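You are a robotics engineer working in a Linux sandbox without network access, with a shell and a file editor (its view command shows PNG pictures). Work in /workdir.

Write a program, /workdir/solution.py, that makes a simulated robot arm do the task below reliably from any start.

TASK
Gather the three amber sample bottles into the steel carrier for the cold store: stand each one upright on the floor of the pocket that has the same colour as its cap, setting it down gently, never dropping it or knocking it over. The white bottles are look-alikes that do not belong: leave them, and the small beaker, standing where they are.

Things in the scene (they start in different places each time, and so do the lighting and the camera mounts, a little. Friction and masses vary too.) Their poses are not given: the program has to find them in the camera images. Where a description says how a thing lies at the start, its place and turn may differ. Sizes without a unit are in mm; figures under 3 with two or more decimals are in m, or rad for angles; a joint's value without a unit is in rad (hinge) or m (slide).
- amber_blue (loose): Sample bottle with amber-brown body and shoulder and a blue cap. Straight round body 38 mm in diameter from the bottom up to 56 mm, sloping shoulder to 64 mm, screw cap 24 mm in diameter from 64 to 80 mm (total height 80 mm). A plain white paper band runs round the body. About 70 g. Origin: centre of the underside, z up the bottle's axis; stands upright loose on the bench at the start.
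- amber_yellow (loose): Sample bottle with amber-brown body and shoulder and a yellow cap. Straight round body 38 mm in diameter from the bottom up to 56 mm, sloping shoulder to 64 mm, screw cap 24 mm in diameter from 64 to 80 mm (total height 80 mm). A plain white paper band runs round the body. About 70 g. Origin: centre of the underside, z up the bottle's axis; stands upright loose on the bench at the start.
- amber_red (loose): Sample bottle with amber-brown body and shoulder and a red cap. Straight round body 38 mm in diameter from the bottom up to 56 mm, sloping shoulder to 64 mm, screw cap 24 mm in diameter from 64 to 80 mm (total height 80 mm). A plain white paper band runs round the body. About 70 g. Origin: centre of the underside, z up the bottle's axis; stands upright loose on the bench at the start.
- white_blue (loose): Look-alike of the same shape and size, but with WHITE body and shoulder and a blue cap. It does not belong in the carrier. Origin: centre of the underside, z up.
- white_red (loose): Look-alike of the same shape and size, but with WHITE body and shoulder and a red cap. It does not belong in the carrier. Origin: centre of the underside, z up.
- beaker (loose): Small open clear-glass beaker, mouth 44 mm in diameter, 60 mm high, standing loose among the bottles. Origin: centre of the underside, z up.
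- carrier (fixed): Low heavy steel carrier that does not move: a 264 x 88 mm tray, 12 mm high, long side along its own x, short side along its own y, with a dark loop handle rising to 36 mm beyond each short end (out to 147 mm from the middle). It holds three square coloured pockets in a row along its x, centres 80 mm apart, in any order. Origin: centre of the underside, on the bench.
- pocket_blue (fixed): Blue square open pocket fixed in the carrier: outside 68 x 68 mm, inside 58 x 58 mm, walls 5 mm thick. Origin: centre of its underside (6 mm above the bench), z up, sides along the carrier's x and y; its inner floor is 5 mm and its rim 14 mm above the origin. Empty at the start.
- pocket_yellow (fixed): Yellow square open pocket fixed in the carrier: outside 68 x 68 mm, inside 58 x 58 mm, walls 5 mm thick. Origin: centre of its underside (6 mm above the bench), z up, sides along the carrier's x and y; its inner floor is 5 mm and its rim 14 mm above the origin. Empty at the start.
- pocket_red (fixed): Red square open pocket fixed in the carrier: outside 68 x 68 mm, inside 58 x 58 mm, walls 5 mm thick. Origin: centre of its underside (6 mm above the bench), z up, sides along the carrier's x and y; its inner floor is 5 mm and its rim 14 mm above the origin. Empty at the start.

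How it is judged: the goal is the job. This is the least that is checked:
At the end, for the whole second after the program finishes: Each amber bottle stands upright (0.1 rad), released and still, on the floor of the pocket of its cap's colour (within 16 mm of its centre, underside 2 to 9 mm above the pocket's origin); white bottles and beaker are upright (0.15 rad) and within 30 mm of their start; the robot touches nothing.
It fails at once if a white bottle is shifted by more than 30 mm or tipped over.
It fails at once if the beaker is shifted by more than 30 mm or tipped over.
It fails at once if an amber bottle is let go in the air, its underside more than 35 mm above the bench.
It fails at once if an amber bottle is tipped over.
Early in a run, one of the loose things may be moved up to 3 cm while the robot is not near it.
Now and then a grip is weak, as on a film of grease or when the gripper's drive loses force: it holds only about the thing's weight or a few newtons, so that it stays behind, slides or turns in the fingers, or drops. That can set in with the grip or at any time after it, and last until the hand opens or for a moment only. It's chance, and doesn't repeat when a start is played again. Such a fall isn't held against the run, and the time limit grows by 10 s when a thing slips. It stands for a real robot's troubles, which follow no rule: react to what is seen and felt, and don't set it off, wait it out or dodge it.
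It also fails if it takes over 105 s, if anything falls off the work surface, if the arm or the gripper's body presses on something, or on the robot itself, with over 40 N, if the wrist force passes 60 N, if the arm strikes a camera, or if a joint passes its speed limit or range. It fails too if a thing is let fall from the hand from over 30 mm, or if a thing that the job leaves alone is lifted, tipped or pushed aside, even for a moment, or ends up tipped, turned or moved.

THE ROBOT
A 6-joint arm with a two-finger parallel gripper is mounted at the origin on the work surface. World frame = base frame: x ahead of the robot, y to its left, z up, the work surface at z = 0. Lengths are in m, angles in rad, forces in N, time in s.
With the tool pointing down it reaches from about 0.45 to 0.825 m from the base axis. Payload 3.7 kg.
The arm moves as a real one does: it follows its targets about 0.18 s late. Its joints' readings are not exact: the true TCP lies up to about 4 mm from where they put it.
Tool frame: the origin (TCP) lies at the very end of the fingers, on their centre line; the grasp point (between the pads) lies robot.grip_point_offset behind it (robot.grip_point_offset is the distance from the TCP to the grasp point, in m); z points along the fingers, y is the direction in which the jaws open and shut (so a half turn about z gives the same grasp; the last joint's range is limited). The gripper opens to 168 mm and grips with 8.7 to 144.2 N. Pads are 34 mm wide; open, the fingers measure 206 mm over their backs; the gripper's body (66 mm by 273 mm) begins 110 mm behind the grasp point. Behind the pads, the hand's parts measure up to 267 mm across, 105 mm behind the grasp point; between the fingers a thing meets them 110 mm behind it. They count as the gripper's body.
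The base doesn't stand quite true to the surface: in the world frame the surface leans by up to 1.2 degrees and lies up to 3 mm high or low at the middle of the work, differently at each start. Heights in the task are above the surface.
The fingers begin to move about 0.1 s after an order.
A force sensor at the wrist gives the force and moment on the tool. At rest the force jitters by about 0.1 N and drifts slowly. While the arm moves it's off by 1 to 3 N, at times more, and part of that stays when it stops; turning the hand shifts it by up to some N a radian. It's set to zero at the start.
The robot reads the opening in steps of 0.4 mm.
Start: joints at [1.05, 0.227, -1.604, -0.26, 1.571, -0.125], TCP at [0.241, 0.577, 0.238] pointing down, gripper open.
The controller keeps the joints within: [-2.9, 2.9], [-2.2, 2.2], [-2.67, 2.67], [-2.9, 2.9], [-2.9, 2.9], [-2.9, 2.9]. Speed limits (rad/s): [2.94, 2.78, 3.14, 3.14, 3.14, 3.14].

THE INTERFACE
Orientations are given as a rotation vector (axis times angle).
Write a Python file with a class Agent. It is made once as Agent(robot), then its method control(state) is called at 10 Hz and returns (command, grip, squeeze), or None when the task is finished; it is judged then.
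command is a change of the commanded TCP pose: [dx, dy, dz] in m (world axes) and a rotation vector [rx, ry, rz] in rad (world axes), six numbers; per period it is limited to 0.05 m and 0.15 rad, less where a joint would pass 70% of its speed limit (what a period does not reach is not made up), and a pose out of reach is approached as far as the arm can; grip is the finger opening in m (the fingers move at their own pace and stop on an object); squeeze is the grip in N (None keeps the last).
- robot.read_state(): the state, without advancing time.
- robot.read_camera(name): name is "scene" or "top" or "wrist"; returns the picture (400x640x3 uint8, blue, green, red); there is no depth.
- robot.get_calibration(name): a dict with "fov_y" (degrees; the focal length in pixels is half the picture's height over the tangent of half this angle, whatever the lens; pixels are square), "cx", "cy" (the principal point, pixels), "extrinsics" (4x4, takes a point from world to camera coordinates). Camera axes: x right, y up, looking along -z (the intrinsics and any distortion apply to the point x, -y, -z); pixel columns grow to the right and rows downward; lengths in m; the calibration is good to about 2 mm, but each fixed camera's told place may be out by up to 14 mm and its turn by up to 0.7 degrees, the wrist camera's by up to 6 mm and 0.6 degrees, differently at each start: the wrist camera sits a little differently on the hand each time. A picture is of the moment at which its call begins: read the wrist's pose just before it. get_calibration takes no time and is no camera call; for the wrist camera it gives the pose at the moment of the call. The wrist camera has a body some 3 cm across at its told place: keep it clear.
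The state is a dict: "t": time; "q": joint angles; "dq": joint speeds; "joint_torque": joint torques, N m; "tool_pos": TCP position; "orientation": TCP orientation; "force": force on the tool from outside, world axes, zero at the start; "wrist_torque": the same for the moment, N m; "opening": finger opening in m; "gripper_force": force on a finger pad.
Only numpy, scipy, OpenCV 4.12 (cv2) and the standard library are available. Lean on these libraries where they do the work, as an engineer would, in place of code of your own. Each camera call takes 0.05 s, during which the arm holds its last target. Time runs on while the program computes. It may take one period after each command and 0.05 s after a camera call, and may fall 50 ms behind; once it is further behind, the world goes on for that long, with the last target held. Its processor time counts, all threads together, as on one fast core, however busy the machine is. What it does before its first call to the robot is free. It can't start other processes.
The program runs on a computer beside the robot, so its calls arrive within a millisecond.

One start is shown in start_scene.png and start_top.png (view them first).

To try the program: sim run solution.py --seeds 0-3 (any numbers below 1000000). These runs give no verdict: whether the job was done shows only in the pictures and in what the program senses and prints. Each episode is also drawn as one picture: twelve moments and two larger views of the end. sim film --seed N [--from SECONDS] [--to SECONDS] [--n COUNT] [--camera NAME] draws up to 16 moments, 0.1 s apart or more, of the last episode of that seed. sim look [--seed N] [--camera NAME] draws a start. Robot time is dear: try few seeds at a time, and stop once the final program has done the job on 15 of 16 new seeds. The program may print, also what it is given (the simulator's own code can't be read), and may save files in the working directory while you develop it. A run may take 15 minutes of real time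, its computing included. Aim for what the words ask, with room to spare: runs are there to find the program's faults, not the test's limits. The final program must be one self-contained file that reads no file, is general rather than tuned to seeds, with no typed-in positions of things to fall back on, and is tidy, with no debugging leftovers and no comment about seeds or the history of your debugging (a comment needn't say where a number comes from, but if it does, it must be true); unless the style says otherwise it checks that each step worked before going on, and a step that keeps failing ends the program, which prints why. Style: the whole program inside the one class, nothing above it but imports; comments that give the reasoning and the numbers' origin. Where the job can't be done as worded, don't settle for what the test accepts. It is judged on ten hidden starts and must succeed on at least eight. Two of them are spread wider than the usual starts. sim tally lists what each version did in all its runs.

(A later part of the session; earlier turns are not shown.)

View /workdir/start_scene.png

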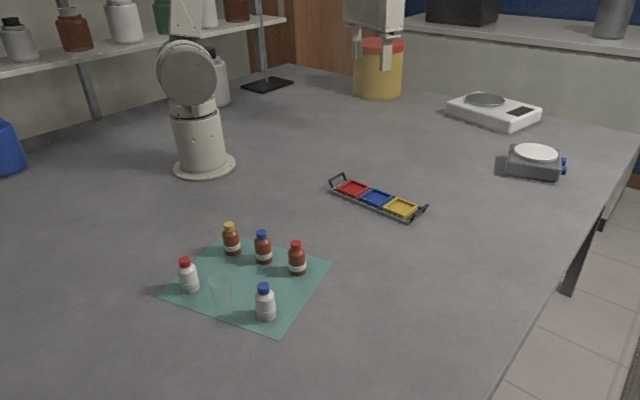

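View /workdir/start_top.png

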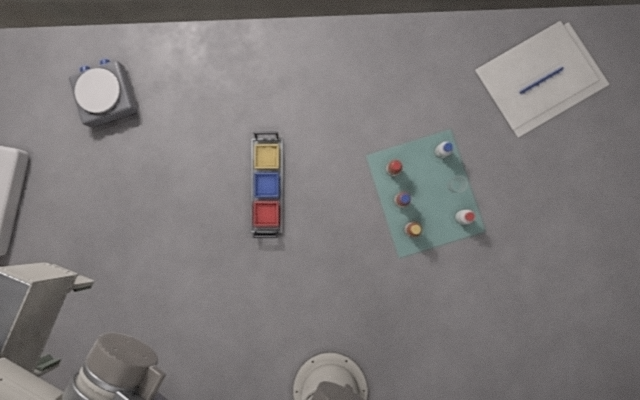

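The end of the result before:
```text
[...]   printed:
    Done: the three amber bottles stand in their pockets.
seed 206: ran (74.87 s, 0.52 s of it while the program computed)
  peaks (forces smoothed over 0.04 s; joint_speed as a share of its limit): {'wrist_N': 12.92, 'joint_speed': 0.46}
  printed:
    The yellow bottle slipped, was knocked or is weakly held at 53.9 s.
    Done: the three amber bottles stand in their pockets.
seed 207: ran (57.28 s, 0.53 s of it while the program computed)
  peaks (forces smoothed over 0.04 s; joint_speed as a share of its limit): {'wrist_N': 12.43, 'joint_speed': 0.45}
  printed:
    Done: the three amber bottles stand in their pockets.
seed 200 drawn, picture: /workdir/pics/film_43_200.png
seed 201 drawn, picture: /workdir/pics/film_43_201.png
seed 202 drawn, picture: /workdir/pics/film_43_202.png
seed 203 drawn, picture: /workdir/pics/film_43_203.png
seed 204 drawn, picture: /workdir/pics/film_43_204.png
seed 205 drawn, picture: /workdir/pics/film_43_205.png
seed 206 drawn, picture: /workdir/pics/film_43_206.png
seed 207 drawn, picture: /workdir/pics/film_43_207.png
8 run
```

```bash
cd /workdir; cat > dev/ends.py <<'E'
import sys,glob,subprocess,cv2,numpy as np
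T=[]
for s in sys.argv[1:]:
    f=cv2.imread(sorted(glob.glob(f'pics/film_*_{s}.png'))[-1]); st=cv2.imread(subprocess.check_output(['sim','look','--seed',s,'--camera','top'],text=True).split()[-1])
    H=f.shape[0]; w=f[675:,:600]; t=cv2.resize(f[675:,600:],(640,400))
    w=cv2.resize(w[:320,200:420],(206,300)); cv2.putText(w,s,(3,290),0,.6,(0,255,0),2)
    T.append(np.hstack([w,st[40:340,130:520],t[40:340,130:520]]))
cv2.imwrite('m.png',np.vstack([np.hstack(T[k:k+2]) for k in range(0,len(T),2)]))
E
python3 dev/ends.py $(seq 200 207)
```

View /workdir/m.png

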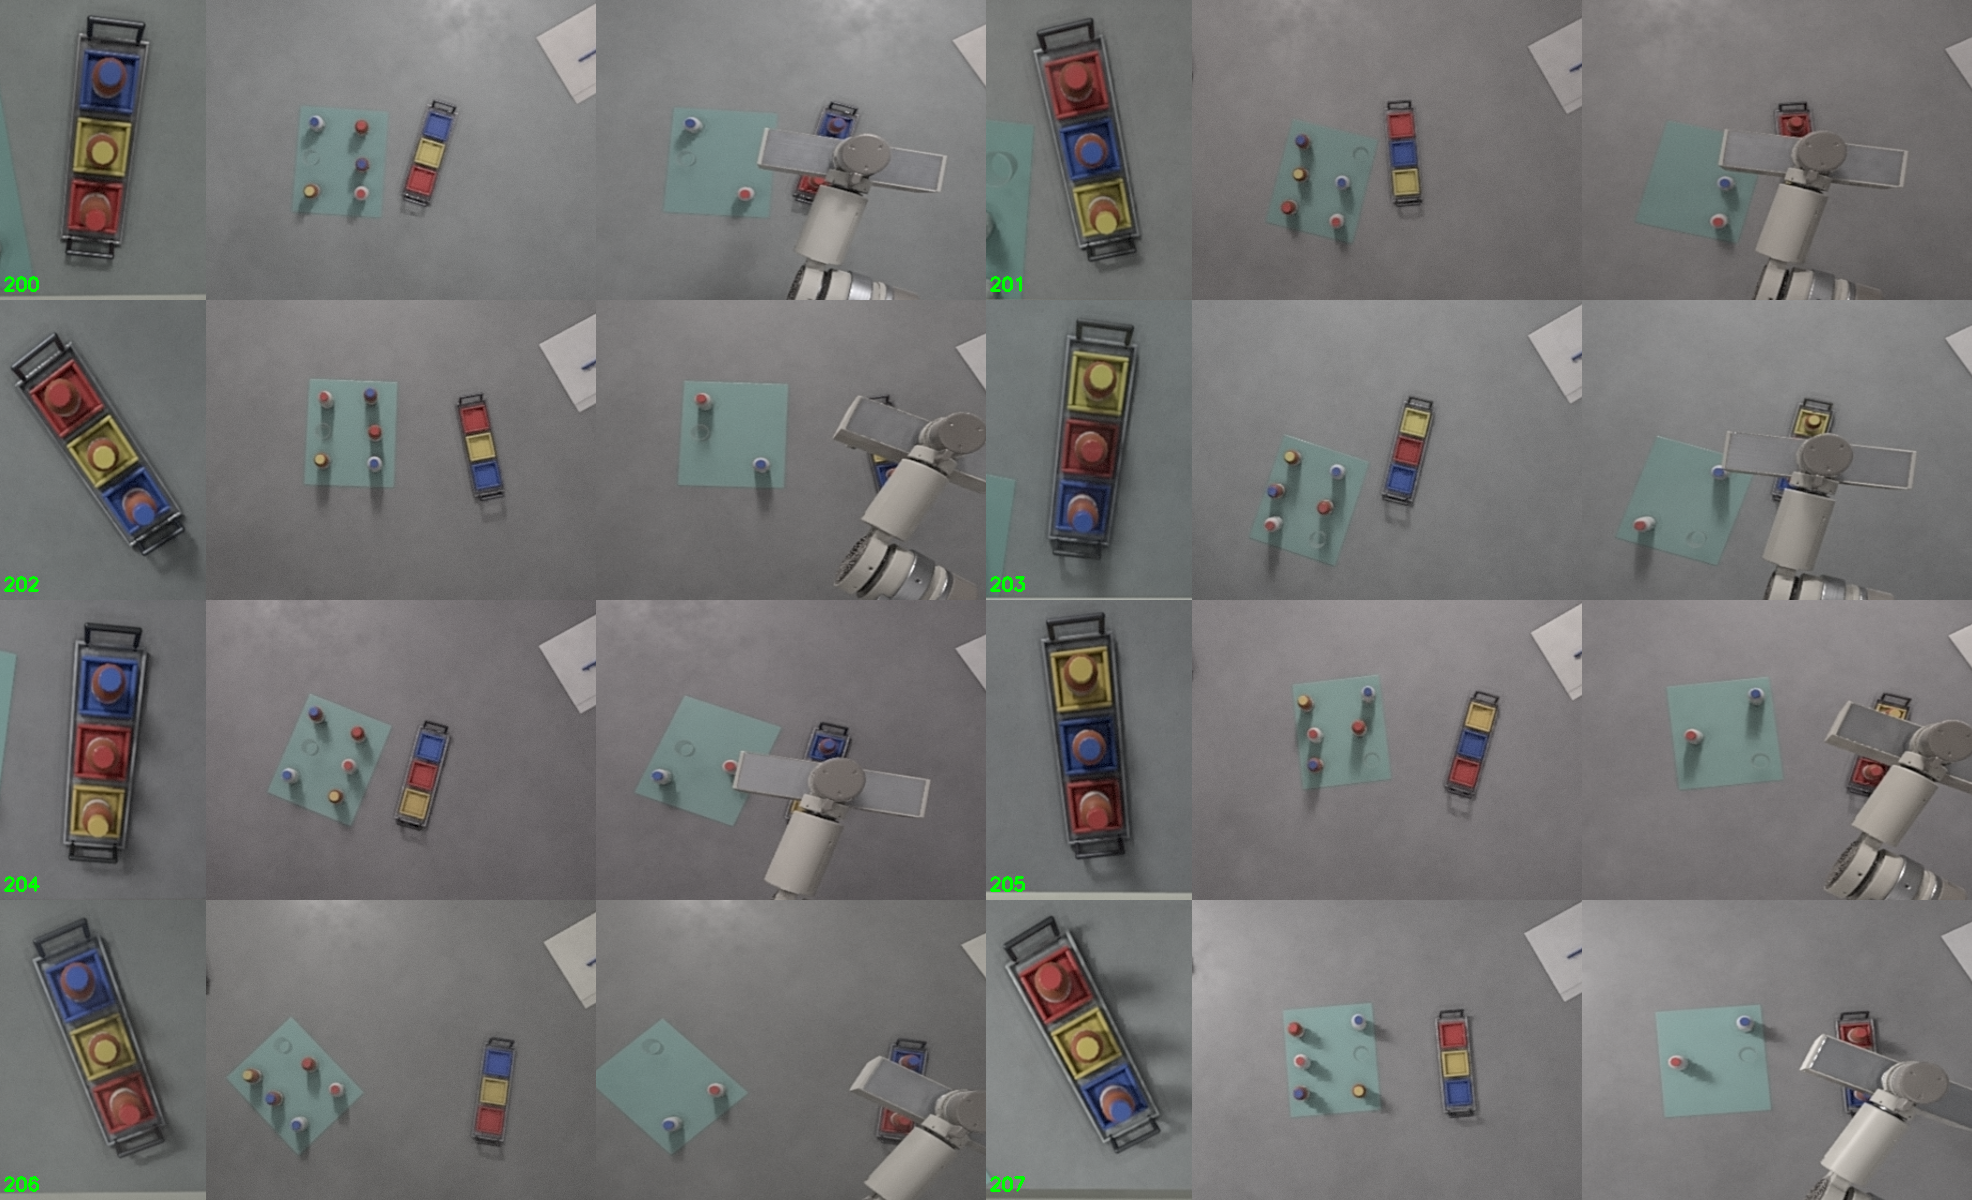

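```bash
cd /workdir; sim run solution.py --seeds 208-215 | grep -v drawn; python3 dev/ends.py $(seq 208 215)
```

View /workdir/m.png

```text
seed 208: ran (63.62 s, 0.57 s of it while the program computed)
  peaks (forces smoothed over 0.04 s; joint_speed as a share of its limit): {'wrist_N': 16.27, 'joint_speed': 0.46}
  printed:
    Done: the three amber bottles stand in their pockets.
seed 209: ran (65.79 s, 0.59 s of it while the program computed)
  peaks (forces smoothed over 0.04 s; joint_speed as a share of its limit): {'wrist_N': 10.65, 'joint_speed': 0.44}
  printed:
    Done: the three amber bottles stand in their pockets.
seed 210: ran (60.23 s, 0.62 s of it while the program computed)
  peaks (forces smoothed over 0.04 s; joint_speed as a share of its limit): {'wrist_N': 13.32, 'joint_speed': 0.44}
  printed:
    Done: the three amber bottles stand in their pockets.
seed 211: ran (67.83 s, 0.58 s of it while the program computed)
  peaks (forces smoothed over 0.04 s; joint_speed as a share of its limit): {'wrist_N': 11.54, 'joint_speed': 0.44}
  printed:
    The yellow bottle slipped, was knocked or is weakly held at 17.3 s.
    Done: the three amber bottles stand in their pockets.
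seed 212: ran (62.79 s, 0.44 s of it while the program computed)
  peaks (forces smoothed over 0.04 s; joint_speed as a share of its limit): {'wrist_N': 13.15, 'joint_speed': 0.46}
  printed:
    Done: the three amber bottles stand in their pockets.
seed 213: ran (56.4 s, 0.5 s of it while the program computed)
  peaks (forces smoothed over 0.04 s; joint_speed as a share of its limit): {'wrist_N': 13.98, 'joint_speed': 0.45}
  printed:
    Done: the three amber bottles stand in their pockets.
seed 214: ran (63.58 s, 0.57 s of it while the program computed)
  peaks (forces smoothed over 0.04 s; joint_speed as a share of its limit): {'wrist_N': 15.99, 'joint_speed': 0.45}
  printed:
    Done: the three amber bottles stand in their pockets.
seed 215: ran (54.63 s, 0.47 s of it while the program computed)
  peaks (forces smoothed over 0.04 s; joint_speed as a share of its limit): {'wrist_N': 13.78, 'joint_speed': 0.44}
  printed:
    Done: the three amber bottles stand in their pockets.
8 run
```

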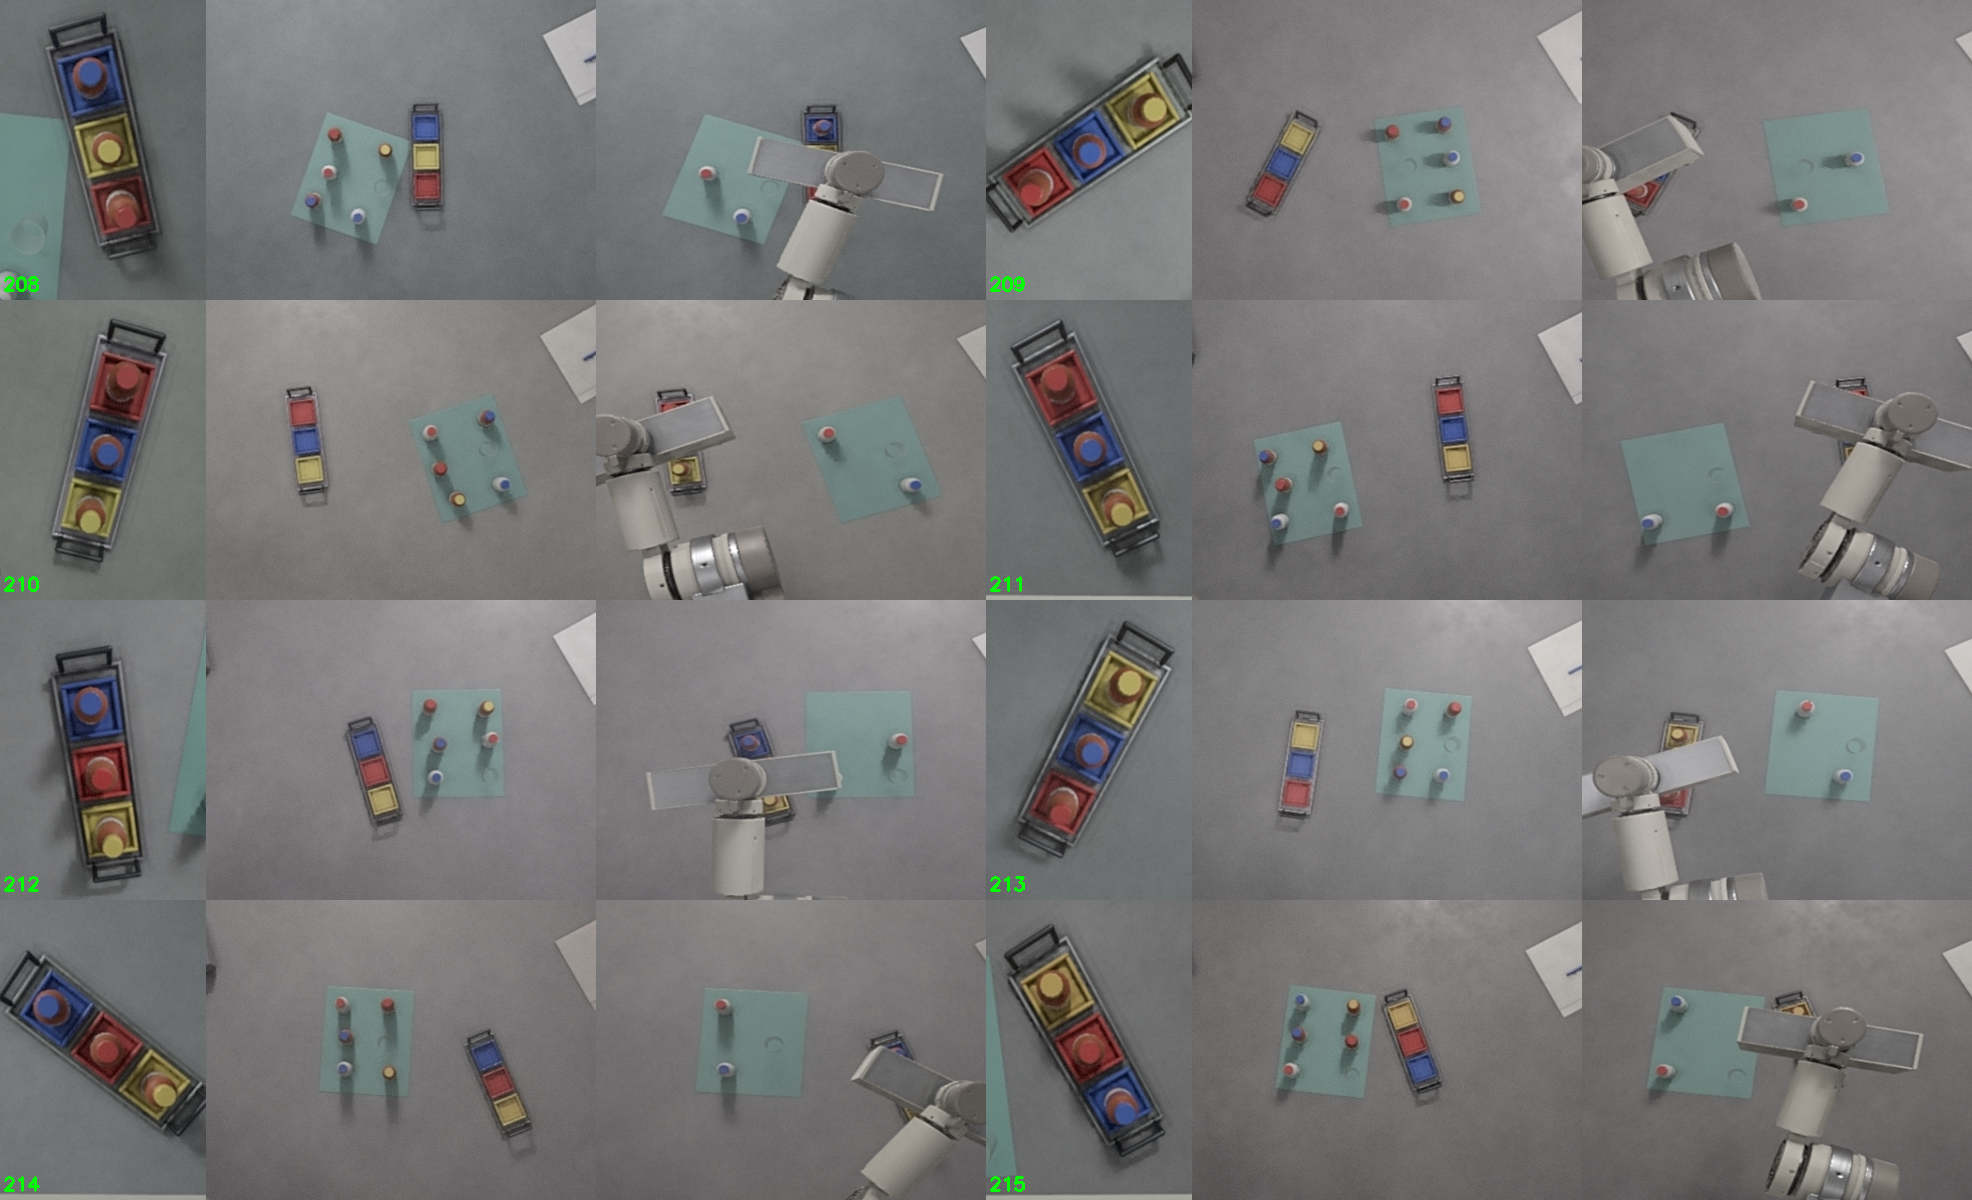

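```bash
cd /workdir; python3 - <<'E'
import subprocess,cv2,numpy as np
rows=[]
for s,a,b,c in ((201,50.3,51.4,'wrist'),(203,16.5,17.6,'wrist'),(206,53.3,54.4,'wrist'),(211,16.7,17.8,'wrist'),(212,0,62,'scene')):
    p=subprocess.check_output(f'sim film --seed {s} --from {a} --to {b} --n 4 --camera {c}',shell=True,text=True).split()[-1]
    im=cv2.imread(p); rows.append(cv2.resize(im,(1600,im.shape[0]*1600//im.shape[1])))
cv2.imwrite('m.png',np.vstack(rows))
E
sim tally | tail -12; head -12 solution.py; grep -n -i "seed\|dbg\|open(" solution.py
```

View /workdir/m.png

```text
version 7, dev/run.py: 1 runs, on seeds 4; peak wrist force 13 N, highest fall 18 mm, largest shift of a thing to be left alone 0 mm
version 8, dev/run.py: 1 runs, on seeds 5; peak wrist force 22 N, highest fall 6 mm, largest shift of a thing to be left alone 0 mm
version 9, dev/run.py: 2 runs, on seeds 5,7; peak wrist force 8 N, highest fall 5 mm, largest shift of a thing to be left alone 0 mm
version 10, dev/run.py: 1 runs, on seeds 23; peak wrist force 14 N, highest fall 0 mm, largest shift of a thing to be left alone 0 mm
version 11, dev/run.py: 2 runs, on seeds 5,8; peak wrist force 5 N, highest fall 17 mm, largest shift of a thing to be left alone 0 mm
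version 12, dev/run.py: 2 runs, on seeds 5,8; peak wrist force 60 N, highest fall 21 mm, largest shift of a thing to be left alone 0 mm
version 13, dev/run.py: 1 runs, on seeds 8; peak wrist force 40 N, highest fall 12 mm, largest shift of a thing to be left alone 0 mm
version 14, dev/run.py: 2 runs, on seeds 8-9; peak wrist force 57 N, highest fall 18 mm, largest shift of a thing to be left alone 0 mm
version 15, dev/run.py: 1 runs, on seeds 8; peak wrist force 12 N, highest fall 15 mm, largest shift of a thing to be left alone 0 mm
version 16, dev/run.py: 4 runs, on seeds 100-103; peak wrist force 16 N, highest fall 0 mm, largest shift of a thing to be left alone 0 mm
version 17, dev/run.py: 1 runs, on seeds 102; peak wrist force 13 N, highest fall 0 mm, largest shift of a thing to be left alone 0 mm
version 18, solution.py as it stands: 16 runs, on seeds 200-215; peak wrist force 16 N, highest fall 0 mm, largest shift of a thing to be left alone 0 mm
from collections import Counter
from itertools import product
from types import SimpleNamespace

import cv2
import numpy as np
from scipy import ndimage, optimize, sparse
from scipy.sparse.csgraph import dijkstra
from scipy.spatial.transform import Rotation


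class Agent:
```

```text
read_image /workdir/m.png failed: ret.returncode=1, ret.stderr=b'convert: the picture is 1600x6000 pixels; each side may be at most 4096\n'
```

```bash
cd /workdir; python3 -c "
import cv2,numpy as np
im=cv2.imread('m.png')
R=[np.hstack([cv2.resize(im[r*1200+y*600:r*1200+y*600+600,x*800:x*800+800],(460,345)) for y in (0,1) for x in (0,1)]) for r in range(5)]
cv2.imwrite('m2.png',np.vstack(R))"
```

View /workdir/m2.png

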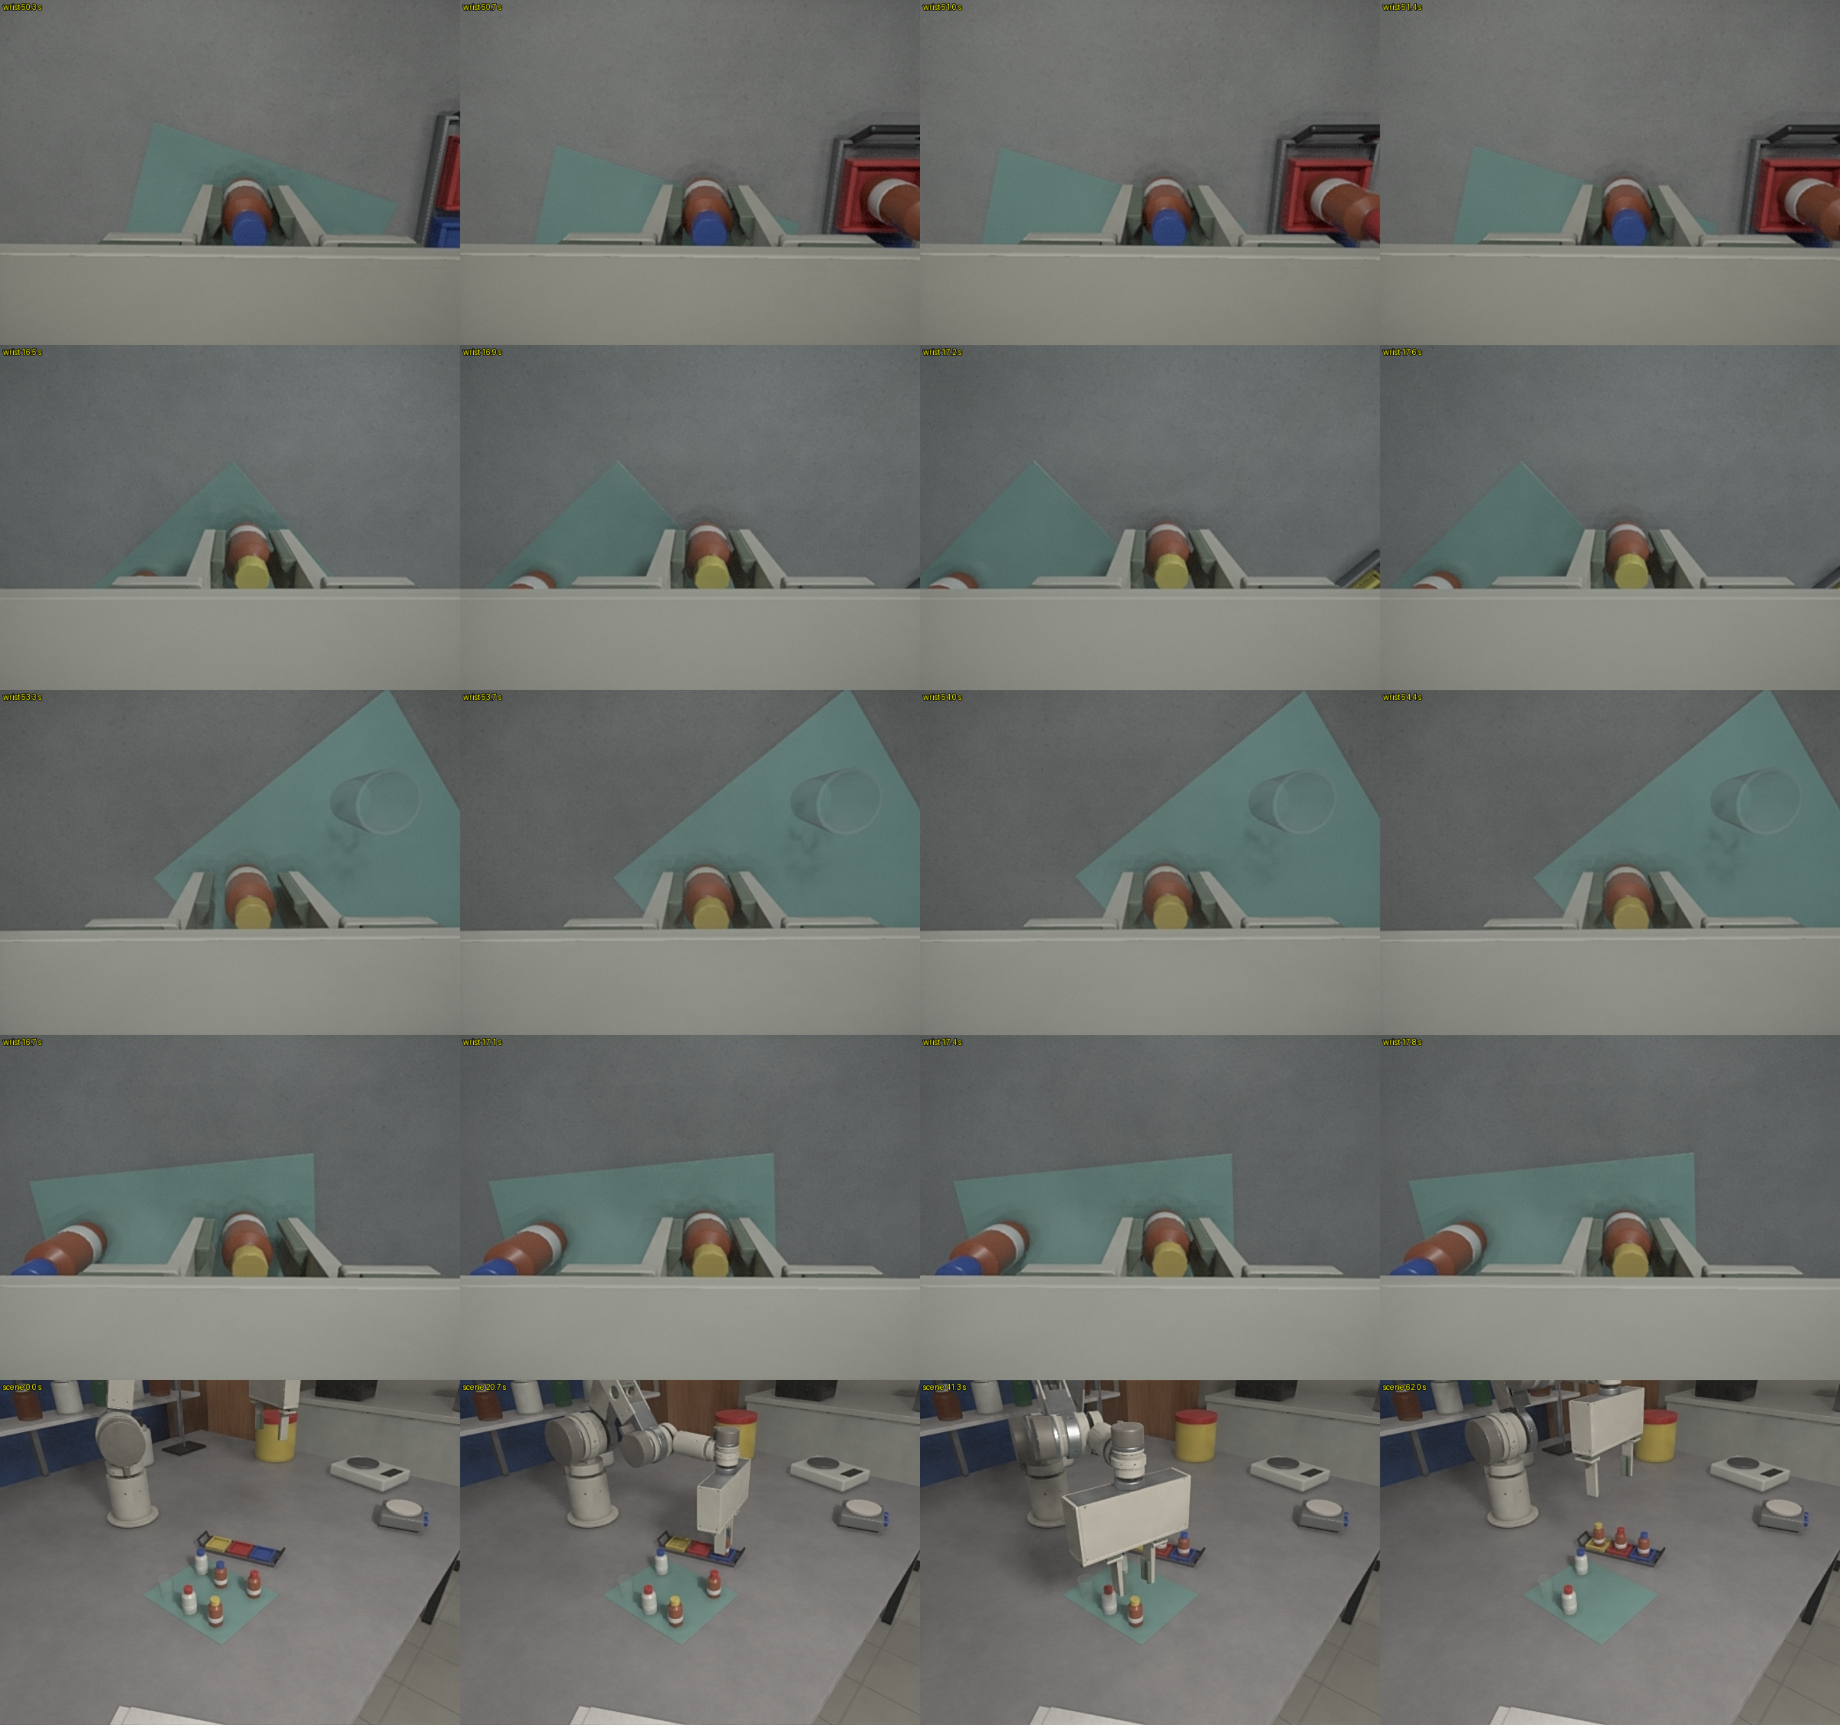

